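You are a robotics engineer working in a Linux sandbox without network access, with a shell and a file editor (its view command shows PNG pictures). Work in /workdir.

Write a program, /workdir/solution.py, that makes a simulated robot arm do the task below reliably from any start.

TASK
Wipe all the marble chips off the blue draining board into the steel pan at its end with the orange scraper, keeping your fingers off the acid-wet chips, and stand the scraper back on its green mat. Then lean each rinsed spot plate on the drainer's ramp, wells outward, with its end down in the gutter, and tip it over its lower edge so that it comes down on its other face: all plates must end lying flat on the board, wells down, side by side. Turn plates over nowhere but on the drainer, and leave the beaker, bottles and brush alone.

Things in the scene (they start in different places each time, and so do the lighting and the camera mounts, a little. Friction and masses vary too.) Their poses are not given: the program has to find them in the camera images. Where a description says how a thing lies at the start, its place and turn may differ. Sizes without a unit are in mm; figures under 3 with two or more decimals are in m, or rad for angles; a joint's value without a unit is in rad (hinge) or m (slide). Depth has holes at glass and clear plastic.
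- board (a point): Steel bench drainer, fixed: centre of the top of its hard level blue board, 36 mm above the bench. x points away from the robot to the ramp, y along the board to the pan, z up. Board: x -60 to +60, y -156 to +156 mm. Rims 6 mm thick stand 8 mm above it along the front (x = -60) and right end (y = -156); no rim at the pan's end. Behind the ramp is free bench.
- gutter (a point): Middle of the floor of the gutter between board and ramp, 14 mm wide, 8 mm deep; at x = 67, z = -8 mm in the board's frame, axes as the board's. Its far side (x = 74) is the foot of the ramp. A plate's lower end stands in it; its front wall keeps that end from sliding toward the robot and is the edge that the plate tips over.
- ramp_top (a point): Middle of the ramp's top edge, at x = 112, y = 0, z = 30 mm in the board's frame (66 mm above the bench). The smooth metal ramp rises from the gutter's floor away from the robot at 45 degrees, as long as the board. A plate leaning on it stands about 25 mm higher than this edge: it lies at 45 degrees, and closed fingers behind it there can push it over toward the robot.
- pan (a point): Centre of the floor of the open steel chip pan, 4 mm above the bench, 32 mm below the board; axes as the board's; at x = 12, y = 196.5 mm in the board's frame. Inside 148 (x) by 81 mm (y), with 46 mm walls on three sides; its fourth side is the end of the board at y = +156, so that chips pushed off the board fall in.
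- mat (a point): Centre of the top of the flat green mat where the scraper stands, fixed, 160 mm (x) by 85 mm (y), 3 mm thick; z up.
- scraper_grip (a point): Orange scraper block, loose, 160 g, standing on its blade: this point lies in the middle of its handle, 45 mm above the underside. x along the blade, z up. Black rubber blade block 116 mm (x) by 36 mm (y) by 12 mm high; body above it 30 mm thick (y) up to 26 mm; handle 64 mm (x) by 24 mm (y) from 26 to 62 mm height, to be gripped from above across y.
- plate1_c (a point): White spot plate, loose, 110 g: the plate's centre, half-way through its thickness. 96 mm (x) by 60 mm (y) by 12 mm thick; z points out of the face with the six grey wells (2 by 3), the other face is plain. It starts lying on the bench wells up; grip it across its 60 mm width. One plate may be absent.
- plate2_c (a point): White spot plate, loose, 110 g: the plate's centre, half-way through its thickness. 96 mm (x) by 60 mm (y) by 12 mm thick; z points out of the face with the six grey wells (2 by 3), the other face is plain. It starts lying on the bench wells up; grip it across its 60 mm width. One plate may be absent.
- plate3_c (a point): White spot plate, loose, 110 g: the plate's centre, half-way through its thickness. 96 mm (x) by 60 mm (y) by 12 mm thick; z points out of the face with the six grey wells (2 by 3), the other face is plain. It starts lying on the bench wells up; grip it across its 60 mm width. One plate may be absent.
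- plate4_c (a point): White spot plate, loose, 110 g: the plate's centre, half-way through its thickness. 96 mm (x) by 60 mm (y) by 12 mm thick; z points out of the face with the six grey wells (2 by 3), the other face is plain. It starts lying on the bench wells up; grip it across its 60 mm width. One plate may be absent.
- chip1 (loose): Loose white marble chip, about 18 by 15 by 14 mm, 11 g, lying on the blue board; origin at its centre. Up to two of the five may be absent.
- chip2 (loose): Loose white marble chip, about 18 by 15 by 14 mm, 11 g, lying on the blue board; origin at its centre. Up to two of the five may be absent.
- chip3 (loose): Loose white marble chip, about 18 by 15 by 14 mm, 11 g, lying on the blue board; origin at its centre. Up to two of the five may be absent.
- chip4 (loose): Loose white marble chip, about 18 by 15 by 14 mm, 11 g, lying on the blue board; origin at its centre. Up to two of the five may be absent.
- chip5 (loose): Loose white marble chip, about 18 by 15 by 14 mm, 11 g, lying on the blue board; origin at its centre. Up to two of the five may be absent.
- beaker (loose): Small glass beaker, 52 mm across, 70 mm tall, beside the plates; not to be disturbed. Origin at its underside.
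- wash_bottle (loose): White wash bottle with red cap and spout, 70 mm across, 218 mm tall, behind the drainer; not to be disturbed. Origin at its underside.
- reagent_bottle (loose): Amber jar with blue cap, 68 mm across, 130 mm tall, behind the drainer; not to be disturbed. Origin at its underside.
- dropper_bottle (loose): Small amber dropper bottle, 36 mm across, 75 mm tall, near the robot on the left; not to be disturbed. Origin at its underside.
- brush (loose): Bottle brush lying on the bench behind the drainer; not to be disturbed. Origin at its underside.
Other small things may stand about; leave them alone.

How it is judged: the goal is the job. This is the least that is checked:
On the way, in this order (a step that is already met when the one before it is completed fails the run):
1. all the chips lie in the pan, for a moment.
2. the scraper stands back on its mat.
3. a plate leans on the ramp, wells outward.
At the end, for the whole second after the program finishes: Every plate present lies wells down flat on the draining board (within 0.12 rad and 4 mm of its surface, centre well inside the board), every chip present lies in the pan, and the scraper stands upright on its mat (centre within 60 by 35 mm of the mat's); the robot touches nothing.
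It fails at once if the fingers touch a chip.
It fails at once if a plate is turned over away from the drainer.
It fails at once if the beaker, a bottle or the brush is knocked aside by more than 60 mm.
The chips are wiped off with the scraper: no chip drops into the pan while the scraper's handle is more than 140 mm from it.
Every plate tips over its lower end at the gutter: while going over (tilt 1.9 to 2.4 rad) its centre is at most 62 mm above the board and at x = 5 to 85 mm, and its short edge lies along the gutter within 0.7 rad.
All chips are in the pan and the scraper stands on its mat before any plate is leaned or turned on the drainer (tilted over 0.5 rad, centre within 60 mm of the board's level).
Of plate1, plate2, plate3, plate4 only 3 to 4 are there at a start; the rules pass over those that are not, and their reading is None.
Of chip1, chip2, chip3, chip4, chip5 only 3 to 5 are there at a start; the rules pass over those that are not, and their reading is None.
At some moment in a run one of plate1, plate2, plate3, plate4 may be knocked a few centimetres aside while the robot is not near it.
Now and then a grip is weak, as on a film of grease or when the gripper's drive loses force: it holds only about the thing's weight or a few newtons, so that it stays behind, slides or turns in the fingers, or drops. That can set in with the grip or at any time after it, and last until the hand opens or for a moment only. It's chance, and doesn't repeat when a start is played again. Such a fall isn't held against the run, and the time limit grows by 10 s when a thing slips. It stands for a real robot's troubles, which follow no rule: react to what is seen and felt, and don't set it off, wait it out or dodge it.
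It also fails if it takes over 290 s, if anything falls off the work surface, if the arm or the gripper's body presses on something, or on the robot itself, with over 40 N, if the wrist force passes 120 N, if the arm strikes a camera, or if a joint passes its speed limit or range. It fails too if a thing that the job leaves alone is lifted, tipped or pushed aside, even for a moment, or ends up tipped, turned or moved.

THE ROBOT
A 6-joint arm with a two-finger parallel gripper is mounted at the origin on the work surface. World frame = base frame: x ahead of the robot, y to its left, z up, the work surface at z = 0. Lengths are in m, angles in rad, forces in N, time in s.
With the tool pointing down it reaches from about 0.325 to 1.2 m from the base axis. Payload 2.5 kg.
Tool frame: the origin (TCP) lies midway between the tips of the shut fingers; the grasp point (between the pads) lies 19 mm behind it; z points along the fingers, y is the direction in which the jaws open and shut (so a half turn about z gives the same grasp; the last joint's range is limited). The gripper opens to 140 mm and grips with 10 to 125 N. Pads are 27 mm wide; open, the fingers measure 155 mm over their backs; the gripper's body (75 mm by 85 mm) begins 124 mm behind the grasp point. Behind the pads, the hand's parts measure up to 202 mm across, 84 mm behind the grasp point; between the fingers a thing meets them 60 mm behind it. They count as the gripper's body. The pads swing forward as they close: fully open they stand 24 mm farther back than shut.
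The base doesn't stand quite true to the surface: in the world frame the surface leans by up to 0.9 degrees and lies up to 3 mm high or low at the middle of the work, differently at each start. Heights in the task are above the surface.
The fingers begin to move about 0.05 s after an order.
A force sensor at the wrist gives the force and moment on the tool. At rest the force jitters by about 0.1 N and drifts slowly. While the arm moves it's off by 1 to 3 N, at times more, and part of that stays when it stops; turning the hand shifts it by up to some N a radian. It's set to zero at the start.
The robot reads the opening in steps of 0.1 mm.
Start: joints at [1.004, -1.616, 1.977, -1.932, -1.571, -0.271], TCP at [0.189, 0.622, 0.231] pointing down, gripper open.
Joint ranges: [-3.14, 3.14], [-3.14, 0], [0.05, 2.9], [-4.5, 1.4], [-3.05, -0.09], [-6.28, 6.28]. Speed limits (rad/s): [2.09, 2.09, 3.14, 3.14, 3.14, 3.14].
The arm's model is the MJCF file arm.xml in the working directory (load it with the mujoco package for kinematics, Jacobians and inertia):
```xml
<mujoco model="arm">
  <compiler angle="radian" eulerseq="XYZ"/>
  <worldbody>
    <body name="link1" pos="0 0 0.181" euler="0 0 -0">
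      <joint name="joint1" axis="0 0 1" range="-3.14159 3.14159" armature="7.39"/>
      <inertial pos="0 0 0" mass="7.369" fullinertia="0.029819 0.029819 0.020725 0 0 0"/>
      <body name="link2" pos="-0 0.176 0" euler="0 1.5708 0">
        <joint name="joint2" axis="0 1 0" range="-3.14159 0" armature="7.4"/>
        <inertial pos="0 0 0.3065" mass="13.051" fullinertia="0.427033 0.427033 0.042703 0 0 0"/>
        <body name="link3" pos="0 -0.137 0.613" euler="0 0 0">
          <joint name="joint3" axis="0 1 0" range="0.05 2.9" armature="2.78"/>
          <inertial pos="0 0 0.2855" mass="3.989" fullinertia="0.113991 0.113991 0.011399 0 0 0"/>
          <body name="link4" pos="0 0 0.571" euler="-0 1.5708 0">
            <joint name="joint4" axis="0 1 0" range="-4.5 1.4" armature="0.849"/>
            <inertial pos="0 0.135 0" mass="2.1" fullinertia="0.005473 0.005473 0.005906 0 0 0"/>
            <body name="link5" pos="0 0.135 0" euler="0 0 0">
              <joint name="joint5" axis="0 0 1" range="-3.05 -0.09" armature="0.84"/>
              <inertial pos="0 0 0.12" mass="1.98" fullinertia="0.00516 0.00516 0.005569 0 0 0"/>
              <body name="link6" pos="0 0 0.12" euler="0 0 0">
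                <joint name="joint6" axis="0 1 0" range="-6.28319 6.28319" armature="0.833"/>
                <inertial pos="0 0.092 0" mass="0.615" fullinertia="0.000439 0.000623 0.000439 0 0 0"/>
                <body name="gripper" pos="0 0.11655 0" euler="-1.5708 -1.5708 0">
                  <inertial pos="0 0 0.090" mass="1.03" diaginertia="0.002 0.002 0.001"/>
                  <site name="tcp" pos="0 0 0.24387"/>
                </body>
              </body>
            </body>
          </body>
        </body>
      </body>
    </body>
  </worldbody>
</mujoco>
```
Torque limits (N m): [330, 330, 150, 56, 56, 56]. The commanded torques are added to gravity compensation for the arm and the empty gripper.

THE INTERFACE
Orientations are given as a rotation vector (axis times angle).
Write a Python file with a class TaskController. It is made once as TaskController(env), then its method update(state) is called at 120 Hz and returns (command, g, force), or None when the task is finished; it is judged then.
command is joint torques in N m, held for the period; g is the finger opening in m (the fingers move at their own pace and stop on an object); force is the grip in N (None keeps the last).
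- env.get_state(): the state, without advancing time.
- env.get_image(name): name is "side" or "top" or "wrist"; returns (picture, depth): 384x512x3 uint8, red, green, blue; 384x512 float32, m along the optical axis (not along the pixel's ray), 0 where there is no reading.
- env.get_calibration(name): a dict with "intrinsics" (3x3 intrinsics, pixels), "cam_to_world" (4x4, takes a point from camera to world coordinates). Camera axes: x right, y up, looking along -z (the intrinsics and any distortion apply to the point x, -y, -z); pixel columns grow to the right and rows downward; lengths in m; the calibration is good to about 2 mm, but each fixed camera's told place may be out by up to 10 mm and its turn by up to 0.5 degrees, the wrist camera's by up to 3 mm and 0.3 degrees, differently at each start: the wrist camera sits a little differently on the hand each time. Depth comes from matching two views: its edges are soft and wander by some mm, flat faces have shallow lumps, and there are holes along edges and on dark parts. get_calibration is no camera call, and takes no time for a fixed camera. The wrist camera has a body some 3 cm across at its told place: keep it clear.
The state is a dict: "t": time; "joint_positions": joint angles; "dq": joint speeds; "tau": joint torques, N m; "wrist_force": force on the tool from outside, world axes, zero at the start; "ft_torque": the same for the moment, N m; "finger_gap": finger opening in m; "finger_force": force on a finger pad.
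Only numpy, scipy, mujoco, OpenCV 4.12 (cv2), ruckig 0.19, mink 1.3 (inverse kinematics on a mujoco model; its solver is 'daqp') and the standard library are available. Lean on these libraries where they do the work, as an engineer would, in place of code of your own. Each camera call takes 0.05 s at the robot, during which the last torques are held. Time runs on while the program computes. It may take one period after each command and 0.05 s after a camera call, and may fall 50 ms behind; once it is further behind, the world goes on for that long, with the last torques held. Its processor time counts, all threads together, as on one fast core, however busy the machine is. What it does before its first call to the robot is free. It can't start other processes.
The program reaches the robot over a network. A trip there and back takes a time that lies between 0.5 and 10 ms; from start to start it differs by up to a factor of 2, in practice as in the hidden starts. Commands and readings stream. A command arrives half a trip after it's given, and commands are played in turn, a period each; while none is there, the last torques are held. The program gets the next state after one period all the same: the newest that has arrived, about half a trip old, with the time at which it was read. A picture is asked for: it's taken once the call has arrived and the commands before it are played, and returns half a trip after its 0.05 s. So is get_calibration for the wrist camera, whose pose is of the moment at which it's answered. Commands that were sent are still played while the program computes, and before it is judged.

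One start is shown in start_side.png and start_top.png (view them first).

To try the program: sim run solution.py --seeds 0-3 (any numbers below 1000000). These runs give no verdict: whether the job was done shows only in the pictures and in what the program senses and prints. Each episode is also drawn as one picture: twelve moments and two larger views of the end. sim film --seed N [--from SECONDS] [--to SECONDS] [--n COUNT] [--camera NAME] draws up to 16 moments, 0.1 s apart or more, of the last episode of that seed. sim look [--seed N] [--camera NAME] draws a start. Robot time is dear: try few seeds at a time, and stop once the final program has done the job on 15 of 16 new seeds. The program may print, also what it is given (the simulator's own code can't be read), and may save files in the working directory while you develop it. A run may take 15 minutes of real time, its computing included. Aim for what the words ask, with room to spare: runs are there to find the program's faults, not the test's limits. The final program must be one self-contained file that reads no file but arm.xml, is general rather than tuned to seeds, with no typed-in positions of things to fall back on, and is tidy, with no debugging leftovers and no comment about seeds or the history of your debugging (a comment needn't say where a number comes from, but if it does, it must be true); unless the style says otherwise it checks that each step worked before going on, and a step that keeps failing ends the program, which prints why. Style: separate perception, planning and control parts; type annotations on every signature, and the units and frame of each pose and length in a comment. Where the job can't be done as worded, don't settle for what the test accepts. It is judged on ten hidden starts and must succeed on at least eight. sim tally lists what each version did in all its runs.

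```bash
cd /workdir; ls -la; cat arm.xml | head -5; sim --help; nproc; python -V
```

View /workdir/start_side.png

View /workdir/start_top.png

```text
total 544
drwxr-xr-x  3 agent agent   4096 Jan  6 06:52 .
drwxr-xr-x 23 root  root    4096 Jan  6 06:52 ..
-rw-r--r--  1 agent agent   1916 Jan  1  1970 arm.xml
drwxr-xr-x  2 agent agent   4096 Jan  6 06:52 pics
-rw-r--r--  1 agent agent 264923 Jan  1  1970 start_side.png
-rw-r--r--  1 agent agent 271814 Jan  1  1970 start_top.png
<mujoco model="arm">
  <compiler angle="radian" eulerseq="XYZ"/>
  <worldbody>
    <body name="link1" pos="0 0 0.181" euler="0 0 -0">
      <joint name="joint1" axis="0 0 1" range="-3.14159 3.14159" armature="7.39"/>
usage: sim [-h] {run,look,film,tally} ...

positional arguments:
  {run,look,film,tally}

options:
  -h, --help            show this help message and exit
4
Python 3.13.15
```

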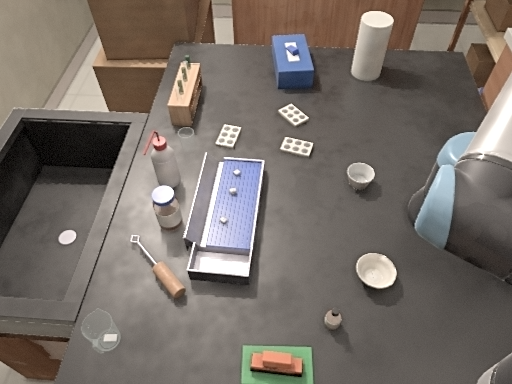

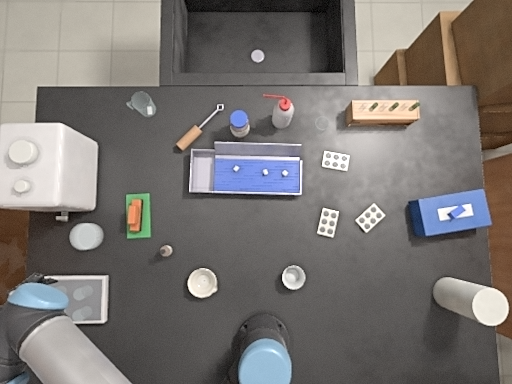

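```bash
cd /workdir; for c in run look film tally; do sim $c --help; done; ls pics; for s in 1 2 3 4 5 6; do sim look --seed $s --camera top; done; sim look --seed 1 --camera wrist; ls pics
```

```text
usage: sim run [-h] [--seeds SEEDS] [--film] program

positional arguments:
  program

options:
  -h, --help     show this help message and exit
  --seeds SEEDS
  --film
usage: sim look [-h] [--seed SEED] [--camera CAMERA]

options:
  -h, --help       show this help message and exit
  --seed SEED
  --camera CAMERA
usage: sim film [-h] [--seed SEED] [--from START] [--to STOP] [--n N]
                [--camera CAMERA]

options:
  -h, --help       show this help message and exit
  --seed SEED
  --from START
  --to STOP
  --n N
  --camera CAMERA
usage: sim tally [-h] [program]

positional arguments:
  program

options:
  -h, --help  show this help message and exit
picture: /workdir/pics/look_1.png
picture: /workdir/pics/look_2.png
picture: /workdir/pics/look_3.png
picture: /workdir/pics/look_4.png
picture: /workdir/pics/look_5.png
picture: /workdir/pics/look_6.png
picture: /workdir/pics/look_7.png
look_1.png
look_2.png
look_3.png
look_4.png
look_5.png
look_6.png
look_7.png
```

```bash
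cd /workdir; python -c "
import cv2,numpy as np
I=[cv2.imread(f'pics/look_{i}.png') for i in range(1,8)]
print([i.shape for i in I])
cv2.imwrite('m.png',np.vstack([np.hstack(I[:3]),np.hstack(I[3:6])]))"
```

View /workdir/m.png

View /workdir/pics/look_7.png

```text
[(384, 512, 3), (384, 512, 3), (384, 512, 3), (384, 512, 3), (384, 512, 3), (384, 512, 3), (384, 512, 3)]
```

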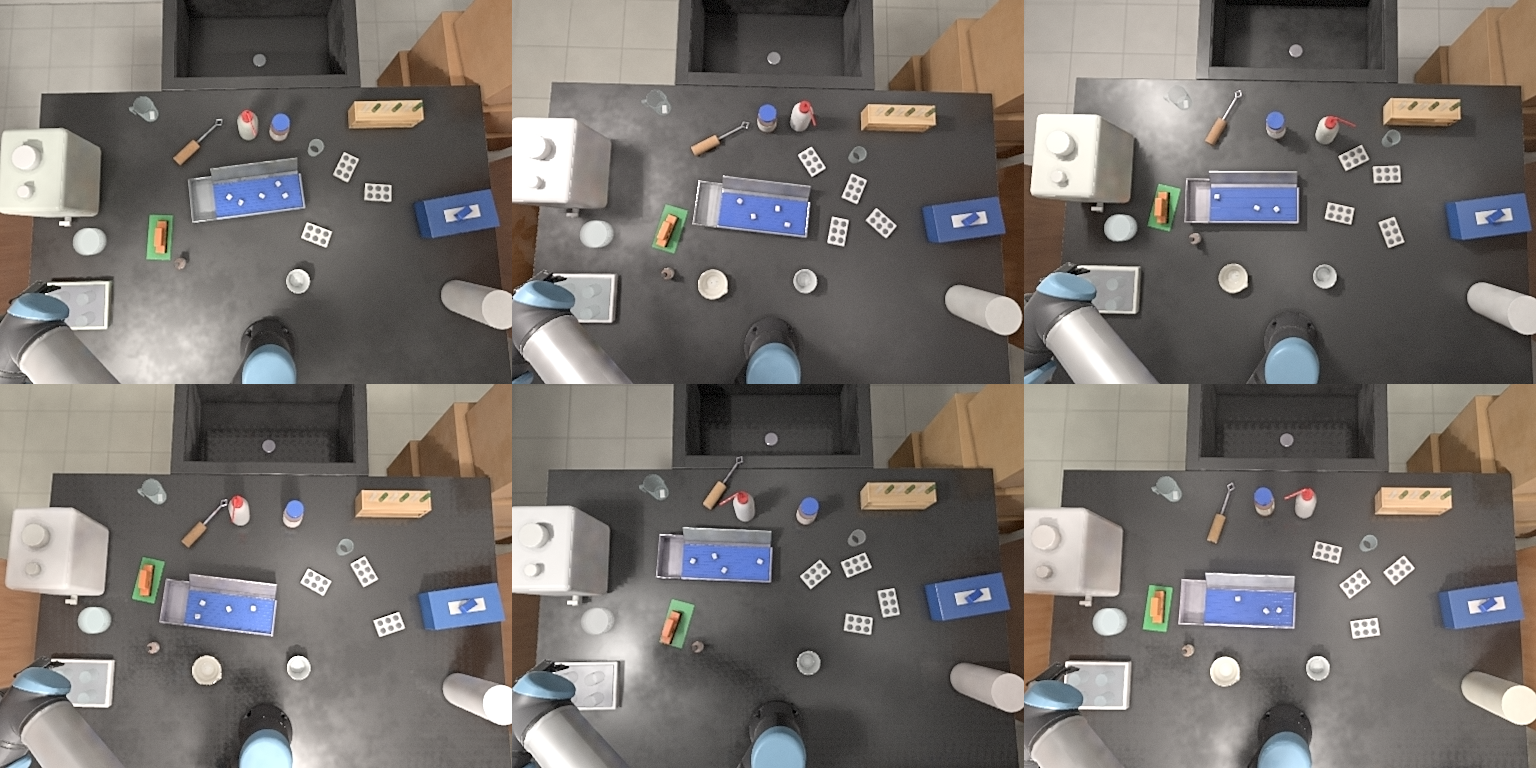

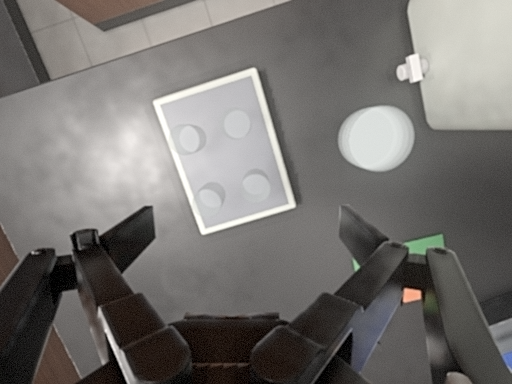

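```bash
cd /workdir; mkdir -p dev; cat > dev/probe.py <<'E'
import numpy as np, mujoco, pickle, time
from scipy.spatial.transform import Rotation as Rot
DT=1/120
class TaskController:
    def __init__(s,env):
        s.env=env; s.m=mujoco.MjModel.from_xml_path('arm.xml'); s.m.opt.gravity[:]=0; s.d=mujoco.MjData(s.m)
        s.st=env.get_state(); s.q=np.array(s.st['joint_positions']); s.v=np.zeros(6); s.a=np.zeros(6); s.g=.14; s.I=np.zeros(6)
        s.log=[]; s.im=[]; s.gen=s.run()
    def fk(s,q):
        s.d.qpos[:]=q; mujoco.mj_kinematics(s.m,s.d); mujoco.mj_comPos(s.m,s.d); return s.d.site_xpos[0].copy(), s.d.site_xmat[0].reshape(3,3).copy()
    def ik(s,p,R,q):
        q=q.copy(); J=np.zeros((6,6))
        for i in range(200):
            a,B=s.fk(q); e=np.r_[p-a,Rot.from_matrix(R@B.T).as_rotvec()]
            if np.linalg.norm(e)<1e-7: break
            mujoco.mj_jacSite(s.m,s.d,J[:3],J[3:],0); dq=np.linalg.solve(J,e); q+=dq*min(1,.2/abs(dq).max())
        return q
    def move(s,p,yaw,T):
        R=Rot.from_euler('z',yaw).as_matrix()@np.diag([1,-1,-1.]); q0=s.q.copy(); q1=s.ik(np.array(p),R,q0); t0=s.st['t']; print(q1)
        while True:
            u=min(1,(s.st['t']-t0)/T)
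            s.q=q0+(q1-q0)*(10*u**3-15*u**4+6*u**5); s.v=(q1-q0)*(30*u**2-60*u**3+30*u**4)/T; s.a=(q1-q0)*(60*u-180*u**2+120*u**3)/T**2
            yield
            if u>=1: break
        for i in range(70): yield
    def snap(s,n):
        c=s.env.get_calibration(n); im,d=s.env.get_image(n); p,R=s.fk(s.st['joint_positions']); T=np.eye(4); T[:3,:3]=R;T[:3,3]=p
        s.im.append(dict(n=n,c=c,im=im,d=d,T=T))
        if n=='wrist': print(np.round(np.linalg.inv(T)@c['cam_to_world'],4))
        else: print(c)
    def run(s):
        print(s.fk(s.q),s.st)
        for i in range(10): yield
        s.snap('top'); s.snap('side'); s.snap('wrist'); print(s.im[-1]['c'])
        yield from s.move([.45,.35,.33],0,2.); s.snap('wrist')
        yield from s.move([.55,0.05,.3],0,2.); s.snap('wrist')
        yield from s.move([.55,0.05,.3],1.57,2.)
        yield from s.move([.55,0.05,.3],3.14,2.); s.snap('wrist')
        yield from s.move([.55,0.05,.15],3.14,2.); s.snap('wrist')
        yield from s.move([.55,-.3,.25],3.14,2.); s.snap('wrist')
        s.g=0
        yield from s.move([.55,-.3,.1],3.14,2.); s.snap('wrist');s.snap('side');s.snap('top')
        s.g=0.08
        yield from s.move([.53,-.28,.1],3.14,2.); s.snap('wrist')
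        pickle.dump((s.log,s.im),open(f'dev/probe{int(time.time()*10)%100000}.pkl','wb'))
    def update(s,st):
        s.st=st
        try: next(s.gen)
        except StopIteration: return None
        q=np.array(st['joint_positions']); v=np.array(st['dq'])
        s.d.qpos[:]=q; s.d.qvel[:]=s.v; mujoco.mj_forward(s.m,s.d); M=np.zeros((6,6)); 
        for i in range(6): mujoco.mj_mulM(s.m,s.d,M[i],np.eye(6)[i])
        e=s.q-q; s.I+=e*DT*1500
        tau=M@(s.a+350*e+32*(s.v-v)+s.I)+s.d.qfrc_bias
        s.log.append(np.r_[st['t'],q,v,s.q,s.v,tau,M@s.a+s.d.qfrc_bias,st['wrist_force'],st['finger_gap'],st['tau']])
        return tau,s.g,40
E
time sim run dev/probe.py --seeds 0; ls dev pics
```

```text
seed 0: ran (22.29 s, 0.27 s of it while the program computed)
  peaks (forces smoothed over 0.04 s; joint_speed as a share of its limit): {'wrist_N': 3.95, 'joint_speed': 0.47}
  printed:
    (array([0.18916832, 0.62127317, 0.23034483]), array([[ 2.91488960e-01,  9.56573823e-01, -8.40517896e-04],
           [ 9.56572986e-01, -2.91489875e-01, -1.33225566e-03],
           [-1.51940335e-03, -4.15678896e-04, -9.99998759e-01]])) {'t': 0.0, 'joint_positions': array([ 1.00399384, -1.61593212,  1.97831292, -1.93160826, -1.57079905,
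           -0.27101512]), 'dq': array([ 1.25565397e-03, -7.26607012e-04, -2.53801637e-03, -1.04831260e-03,
           -2.09335856e-03, -8.14195401e-05]), 'tau': array([ 3.78732036e-02, -4.07733980e+01, -4.45419215e+01, -4.25109049e+00,
           -1.36202418e-02,  3.52198090e-03]), 'wrist_force': array([0., 0., 0.]), 'ft_torque': array([-5.58619361e-05, -7.85995288e-04,  4.75456724e-04]), 'finger_force': 0.0, 'finger_gap': 0.140049}
    {'intrinsics': array([[333.03092948,   0.        , 257.82285314],
           [  0.        , 333.03092948, 191.84811326],
           [  0.        ,   0.        ,   1.        ]]), 'cam_to_world': array([[-0.01018207,  0.9936246 , -0.11227861,  0.41216345],
           [-0.99992606, -0.01086404, -0.00546372,  0.00782017],
           [-0.00664868,  0.11221468,  0.99366174,  1.2065226 ],
           [ 0.        ,  0.        ,  0.        ,  1.        ]])}
    {'intrinsics': array([[420.45472138,   0.        , 255.25706538],
           [  0.        , 420.45472138, 195.68083142],
           [  0.        ,   0.        ,   1.        ]]), 'cam_to_world': array([[-0.9932552 ,  0.09983241, -0.05897123,  0.46771698],
           [-0.11483102, -0.77650361,  0.61956112,  0.74762382],
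           [ 0.01606091,  0.62215403,  0.7827301 ,  0.98913533],
           [ 0.        ,  0.        ,  0.        ,  1.        ]])}
    [[ 9.000e-04  9.786e-01  2.057e-01  6.880e-02]
     [ 1.000e+00 -1.200e-03  9.000e-04  6.400e-03]
     [ 1.100e-03  2.057e-01 -9.786e-01 -2.233e-01]
     [ 0.000e+00  0.000e+00  0.000e+00  1.000e+00]]
    {'intrinsics': array([[274.83377863,   0.        , 257.97742851],
           [  0.        , 274.83377863, 185.96159299],
           [  0.        ,   0.        ,   1.        ]]), 'cam_to_world': array([[ 0.9568448 ,  0.28399481,  0.06160345,  0.21551898],
           [-0.29059556,  0.93618194,  0.19778171,  0.68548069],
           [-0.00150306, -0.20714809,  0.97830844,  0.4535359 ],
           [ 0.        ,  0.        ,  0.        ,  1.        ]])}
    [ 0.35087698 -1.80363648  1.95666169 -1.72383015 -1.57079288  0.35088066]
    [[ 5.000e-04  9.788e-01  2.047e-01  6.850e-02]
     [ 1.000e+00 -6.000e-04  6.000e-04  6.400e-03]
     [ 7.000e-04  2.047e-01 -9.788e-01 -2.236e-01]
     [ 0.000e+00  0.000e+00  0.000e+00  1.000e+00]]
    [-0.22986542 -1.82719971  2.02737526 -1.77097839 -1.57079275 -0.22986175]
    [[ 5.000e-04  9.788e-01  2.047e-01  6.850e-02]
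     [ 1.000e+00 -6.000e-04  6.000e-04  6.400e-03]
     [ 7.000e-04  2.047e-01 -9.788e-01 -2.236e-01]
     [ 0.000e+00  0.000e+00  0.000e+00  1.000e+00]]
    [-0.22986442 -1.82719886  2.02737405 -1.77097523 -1.57079718 -1.79986075]
    [-0.22986381 -1.82719941  2.02737542 -1.77098053 -1.57079996 -3.36986014]
    [[ 5.000e-04  9.788e-01  2.047e-01  6.850e-02]
     [ 1.000e+00 -7.000e-04  6.000e-04  6.400e-03]
     [ 7.000e-04  2.047e-01 -9.788e-01 -2.236e-01]
     [ 0.000e+00  0.000e+00  0.000e+00  1.000e+00]]
    [-0.22986382 -1.72753788  2.23215752 -2.07542414 -1.5707999  -3.36986015]
    [[ 5.000e-04  9.788e-01  2.048e-01  6.850e-02]
     [ 1.000e+00 -7.000e-04  6.000e-04  6.400e-03]
     [ 7.000e-04  2.048e-01 -9.788e-01 -2.236e-01]
     [ 0.000e+00  0.000e+00  0.000e+00  1.000e+00]]
    [-0.78078104 -1.66853858  1.9904491  -1.89271678 -1.57079894 -3.92077737]
    [[ 5.000e-04  9.788e-01  2.048e-01  6.850e-02]
     [ 1.000e+00 -7.000e-04  6.000e-04  6.400e-03]
     [ 7.000e-04  2.048e-01 -9.788e-01 -2.236e-01]
     [ 0.000e+00  0.000e+00  0.000e+00  1.000e+00]]
    [-0.78078096 -1.54106049  2.1643706  -2.19411637 -1.57079894 -3.92077729]
    [[ 5.000e-04  9.788e-01  2.047e-01  6.850e-02]
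     [ 1.000e+00 -7.000e-04  6.000e-04  6.400e-03]
     [ 7.000e-04  2.047e-01 -9.788e-01 -2.236e-01]
     [ 0.000e+00  0.000e+00  0.000e+00  1.000e+00]]
    {'intrinsics': array([[420.45472138,   0.        , 255.25706538],
           [  0.        , 420.45472138, 195.68083142],
           [  0.        ,   0.        ,   1.        ]]), 'cam_to_world': array([[-0.9932552 ,  0.09983241, -0.05897123,  0.46771698],
           [-0.11483102, -0.77650361,  0.61956112,  0.74762382],
           [ 0.01606091,  0.62215403,  0.7827301 ,  0.98913533],
           [ 0.        ,  0.        ,  0.        ,  1.        ]])}
    {'intrinsics': array([[333.03092948,   0.        , 257.82285314],
           [  0.        , 333.03092948, 191.84811326],
           [  0.        ,   0.        ,   1.        ]]), 'cam_to_world': array([[-0.01018207,  0.9936246 , -0.11227861,  0.41216345],
           [-0.99992606, -0.01086404, -0.00546372,  0.00782017],
           [-0.00664868,  0.11221468,  0.99366174,  1.2065226 ],
           [ 0.        ,  0.        ,  0.        ,  1.        ]])}
    [-0.78055328 -1.58691653  2.21063965 -2.19452937 -1.57079894 -3.92054961]
    [[ 5.000e-04  9.788e-01  2.048e-01  6.850e-02]
     [ 1.000e+00 -7.000e-04  6.000e-04  6.400e-03]
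     [ 7.000e-04  2.048e-01 -9.788e-01 -2.236e-01]
     [ 0.000e+00  0.000e+00  0.000e+00  1.000e+00]]
seed 0 drawn, picture: /workdir/pics/film_1_0.png
1 run
dev:
probe.py
probe85646.pkl

pics:
film_1_0.png
look_1.png
look_2.png
look_3.png
look_4.png
look_5.png
look_6.png
look_7.png

real	1m25.829s
user	0m0.052s
sys	0m0.046s
```

```bash
cd /workdir; python -c "import matplotlib; print('mpl')"; cat > dev/a.py <<'E'
import pickle,cv2,numpy as np,glob
np.set_printoptions(precision=3,suppress=True,linewidth=200)
log,ims=pickle.load(open(glob.glob('dev/probe*.pkl')[0],'rb'))
L=np.array(log)
for r in L[10:900:20]: print(round(r[0],2),'e',(r[13:19]-r[1:7])*1e3,'v',r[19:25],'fr',r[25:31]-r[31:37],'F',r[37:40])
rows=[]
for i in ims:
    d=i['d'];K=i['c']['intrinsics'];T=i['c']['cam_to_world'];v,u=np.mgrid[:384,:512]
    P=np.stack([(u-K[0,2])/K[0,0]*d,-(v-K[1,2])/K[1,1]*d,-d],-1)@T[:3,:3].T+T[:3,3]
    h=cv2.applyColorMap(np.clip((P[...,2]+.01)/.09*255,0,255).astype('u1'),cv2.COLORMAP_TURBO);h[d==0]=0
    rows.append(np.vstack([i['im'][...,::-1],h]))
cv2.imwrite('m.png',np.vstack([np.hstack([rows[k] for k in (0,1,3,4)]),np.hstack([rows[k] for k in (5,6,7,8)])]))
E
python dev/a.py
```

View /workdir/m.png

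View /workdir/pics/film_1_0.png

```text
0.08 e [ 0.007 -0.011 -0.003  0.025  0.016 -0.005] v [-0. -0. -0.  0.  0.  0.] fr [ 0.669 -0.063  0.026 -0.058  0.06   0.053] F [-0.196 -0.379  0.119]
0.48 e [ 0.77   0.257  0.04  -0.019  0.123 -0.628] v [-0.251 -0.072 -0.008  0.08   0.     0.239] fr [ 5.184  2.514  0.641  0.001  0.152 -0.417] F [ 0.483 -0.22   0.548]
0.65 e [ 2.893  1.192 -0.147 -0.524  0.093 -2.79 ] v [-0.404 -0.116 -0.013  0.129  0.     0.385] fr [-0.049 -1.048  0.561  0.111  0.077  0.117] F [-0.843  2.475 -0.164]
0.82 e [ 0.876  0.451 -0.063 -0.156  0.095 -0.891] v [-0.528 -0.152 -0.018  0.168  0.     0.503] fr [-3.516 -0.105 -0.336  0.129 -0.006  0.258] F [-2.479 -0.159  0.552]
0.98 e [ 0.057  0.013  0.048 -0.004  0.036  0.03 ] v [-0.6   -0.172 -0.02   0.191  0.     0.571] fr [-2.643 -1.706 -0.283  0.077  0.074  0.373] F [-0.302 -1.533 -2.137]
1.15 e [-0.105 -0.015  0.001  0.065  0.014  0.097] v [-0.607 -0.174 -0.02   0.193  0.     0.578] fr [-3.095 -1.07   0.011  0.111 -0.022  0.287] F [ 3.362 -0.684 -0.061]
1.32 e [-0.047  0.016 -0.011  0.062  0.006  0.046] v [-0.547 -0.157 -0.018  0.174  0.     0.521] fr [-2.37  -0.686  0.163  0.19   0.103  0.276] F [ 0.074 -1.913 -0.89 ]
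1.48 e [ 0.074  0.024 -0.023 -0.035 -0.085 -0.088] v [-0.432 -0.124 -0.014  0.137  0.     0.411] fr [-2.161  0.206 -0.045  0.1    0.042  0.21 ] F [ 3.411 -1.621  1.195]
1.65 e [ 0.113  0.034 -0.008 -0.066 -0.06  -0.182] v [-0.282 -0.081 -0.009  0.09   0.     0.269] fr [-0.96  -0.54  -0.12  -0.006 -0.028  0.189] F [ 3.113 -1.853  1.9  ]
1.82 e [ 0.241  0.08  -0.006 -0.119 -0.049 -0.211] v [-0.131 -0.038 -0.004  0.042  0.     0.125] fr [-0.371 -0.549  0.165  0.092 -0.017  0.043] F [ 2.43  -2.813 -0.691]
1.98 e [ 0.174  0.065 -0.003 -0.095 -0.054 -0.235] v [-0.022 -0.006 -0.001  0.007  0.     0.021] fr [-0.088  0.51   0.13   0.012 -0.066  0.017] F [ 2.546 -2.844  0.095]
2.15 e [ 0.166  0.047 -0.046 -0.065 -0.003 -0.215] v [-0. -0. -0.  0.  0.  0.] fr [ 0.165 -0.549 -0.068 -0.015 -0.012  0.033] F [ 2.395 -2.244 -0.397]
2.32 e [ 0.057  0.021  0.02  -0.019 -0.002 -0.113] v [-0. -0. -0.  0.  0.  0.] fr [-0.335 -0.313 -0.201  0.013 -0.059  0.051] F [ 2.312 -2.184 -0.272]
2.48 e [ 0.023  0.029  0.009 -0.036  0.038 -0.052] v [-0. -0. -0.  0.  0.  0.] fr [-0.936  0.115  0.515  0.074  0.008 -0.042] F [ 2.174 -2.477 -0.156]
2.65 e [-0.032  0.031 -0.018  0.028  0.019 -0.001] v [-0. -0. -0.  0.  0.  0.] fr [1.015 0.888 0.418 0.072 0.038 0.008] F [ 2.546 -2.287 -0.354]
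2.87 e [-0.061 -0.034  0.009 -0.001 -0.024 -0.103] v [-0.065 -0.003  0.008 -0.005  0.    -0.065] fr [ 0.018 -0.051 -0.055  0.036 -0.021 -0.049] F [ 1.945 -2.411  0.254]
3.03 e [-0.017  0.075  0.037  0.049  0.083 -0.048] v [-0.188 -0.008  0.023 -0.015  0.    -0.188] fr [-0.607 -0.309  0.033  0.01  -0.04  -0.027] F [ 2.274 -2.647  1.428]
3.2 e [-0.108  0.03  -0.012  0.039  0.101 -0.193] v [-0.326 -0.013  0.04  -0.027  0.    -0.326] fr [-1.43   0.401  0.189  0.074  0.027 -0.183] F [ 1.539 -2.645  0.016]
3.37 e [-0.232 -0.016  0.083 -0.008  0.053 -0.227] v [-0.446 -0.018  0.054 -0.036  0.    -0.446] fr [-2.78   0.151 -0.003 -0.046  0.057 -0.31 ] F [ 1.986 -3.256 -0.105]
3.53 e [-0.143 -0.018  0.043 -0.035  0.011 -0.138] v [-0.523 -0.021  0.064 -0.042  0.    -0.523] fr [-2.864  0.738  0.28   0.064 -0.011 -0.268] F [ 3.9   -2.099 -1.91 ]
3.7 e [-0.111 -0.035  0.052  0.044  0.021 -0.162] v [-0.544 -0.022  0.066 -0.044  0.    -0.544] fr [-2.883 -0.583  0.142  0.004  0.034 -0.376] F [ 2.522 -3.468  0.871]
3.87 e [-0.048 -0.036 -0.007 -0.05  -0.018 -0.077] v [-0.505 -0.02   0.062 -0.041  0.    -0.505] fr [-2.135 -0.121  0.451  0.    -0.04  -0.36 ] F [ 3.977 -2.378 -0.606]
4.03 e [ 0.082  0.031 -0.017  0.012 -0.021  0.034] v [-0.414 -0.017  0.05  -0.034  0.    -0.414] fr [-1.425  0.387  0.143 -0.011  0.07  -0.261] F [ 1.553 -2.543  1.067]
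4.2 e [ 0.054  0.04   0.024 -0.03  -0.067  0.154] v [-0.286 -0.012  0.035 -0.023  0.    -0.286] fr [-1.578 -0.723 -0.051 -0.016  0.019 -0.172] F [ 3.401 -4.206  0.992]
4.37 e [ 0.153  0.016 -0.05   0.036 -0.033  0.235] v [-0.148 -0.006  0.018 -0.012  0.    -0.148] fr [-0.615  0.18   0.029 -0.022  0.059 -0.041] F [ 1.756 -2.841 -0.553]
4.53 e [ 0.199  0.007 -0.076  0.033 -0.073  0.246] v [-0.038 -0.002  0.005 -0.003  0.    -0.038] fr [-0.787  0.599 -0.191 -0.034 -0.017 -0.034] F [ 2.508 -2.224 -0.569]
4.7 e [ 0.118  0.05  -0.029  0.021  0.025  0.234] v [-0. -0.  0. -0.  0. -0.] fr [-0.293  1.048 -0.234 -0.039 -0.01   0.021] F [ 2.239 -2.298  0.1  ]
4.87 e [ 0.118  0.013 -0.006 -0.012  0.027  0.07 ] v [-0. -0.  0. -0.  0. -0.] fr [ 0.031 -0.154 -0.129 -0.037  0.007 -0.002] F [ 2.184 -2.474  0.24 ]
5.03 e [ 0.035  0.034  0.01  -0.022 -0.009  0.059] v [-0. -0.  0. -0.  0. -0.] fr [-0.394  0.024  0.155  0.004  0.029  0.049] F [ 2.16  -2.373 -0.103]
5.2 e [ 0.02  -0.026  0.029 -0.018  0.017  0.046] v [-0. -0.  0. -0.  0. -0.] fr [ 0.08   0.494  0.644  0.084 -0.023 -0.02 ] F [ 2.149 -2.514 -0.543]
5.49 e [-0.153  0.252  0.039  0.101  0.045 -2.676] v [ 0.     0.    -0.     0.    -0.    -0.235] fr [-0.119 -0.18   0.037 -0.002  0.064 -0.109] F [ 2.272 -2.77   0.645]
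5.66 e [ 0.152 -0.132 -0.124 -0.041 -0.031  1.336] v [ 0.     0.    -0.     0.    -0.    -0.584] fr [ 0.738 -0.448  0.013 -0.034 -0.06  -0.188] F [ 2.735 -1.921  0.216]
5.82 e [ 0.07  -0.127 -0.005 -0.064 -0.046  0.377] v [ 0.     0.    -0.     0.    -0.    -0.954] fr [-0.472  0.8    0.417 -0.037 -0.014 -0.563] F [ 2.62  -2.721  0.386]
5.99 e [-0.022  0.044  0.012  0.029  0.005 -0.433] v [ 0.     0.    -0.     0.    -0.    -1.258] fr [-0.356  0.582 -0.144 -0.006 -0.006 -0.728] F [ 3.26  -0.418  0.545]
6.16 e [-0.003 -0.003  0.032 -0.019  0.014 -0.463] v [ 0.     0.    -0.     0.    -0.    -1.437] fr [-0.214 -0.095 -0.131  0.001  0.01  -0.701] F [ 0.77  -0.836  0.555]
6.32 e [-0.017 -0.011  0.018 -0.008  0.027 -0.391] v [ 0.     0.    -0.     0.    -0.    -1.462] fr [ 0.211  0.425  0.311  0.037 -0.014 -0.886] F [-0.163 -1.326  1.622]
6.49 e [ 0.026 -0.031 -0.063 -0.014  0.029 -0.079] v [ 0.     0.    -0.     0.    -0.    -1.327] fr [-0.427  0.409 -0.306 -0.1   -0.002 -0.751] F [-0.763  0.108 -1.471]
6.66 e [-0.023  0.023  0.005  0.002 -0.031  0.201] v [ 0.     0.    -0.     0.    -0.    -1.055] fr [ 0.452  0.422 -0.22  -0.044  0.018 -0.572] F [ 1.442  0.121 -0.085]
6.82 e [ 0.024 -0.077 -0.058  0.018  0.008  0.424] v [ 0.     0.    -0.     0.    -0.    -0.697] fr [-0.097 -0.746 -0.061 -0.012  0.054 -0.401] F [ 0.274 -0.322 -0.144]
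6.99 e [-0.001  0.025  0.011  0.05  -0.005  0.685] v [ 0.     0.    -0.     0.    -0.    -0.331] fr [-0.134 -0.005 -0.436 -0.01   0.004 -0.188] F [-0.403  0.088  0.514]
7.16 e [-0.032 -0.016 -0.015 -0.033  0.026  0.605] v [ 0.     0.    -0.     0.    -0.    -0.062] fr [-0.589  0.587  0.13   0.029  0.02  -0.079] F [-0.688  0.538  0.404]
7.32 e [-0.005 -0.006 -0.008 -0.021 -0.011  0.523] v [ 0.  0. -0.  0. -0. -0.] fr [-0.312  0.732  0.422  0.025 -0.006  0.031] F [-0.665  0.467  0.176]
7.49 e [ 0.024 -0.033  0.001 -0.018  0.006  0.237] v [ 0.  0. -0.  0. -0. -0.] fr [0.223 0.34  0.541 0.08  0.033 0.03 ] F [-0.876  0.224  0.019]
7.66 e [0.032 0.048 0.03  0.035 0.012 0.098] v [ 0.  0. -0.  0. -0. -0.] fr [-0.037  1.202  0.096  0.033 -0.078  0.015] F [-0.855  0.366 -0.07 ]
7.82 e [ 0.011  0.018 -0.014 -0.033  0.017 -0.005] v [ 0.  0. -0.  0. -0. -0.] fr [ 0.371  0.193 -0.092 -0.035 -0.011 -0.035] F [-0.854  0.246 -0.103]
Traceback (most recent call last):
  File "<string>", line 1, in <module>
    import matplotlib; print('mpl')
    ^^^^^^^^^^^^^^^^^
ModuleNotFoundError: No module named 'matplotlib'
```

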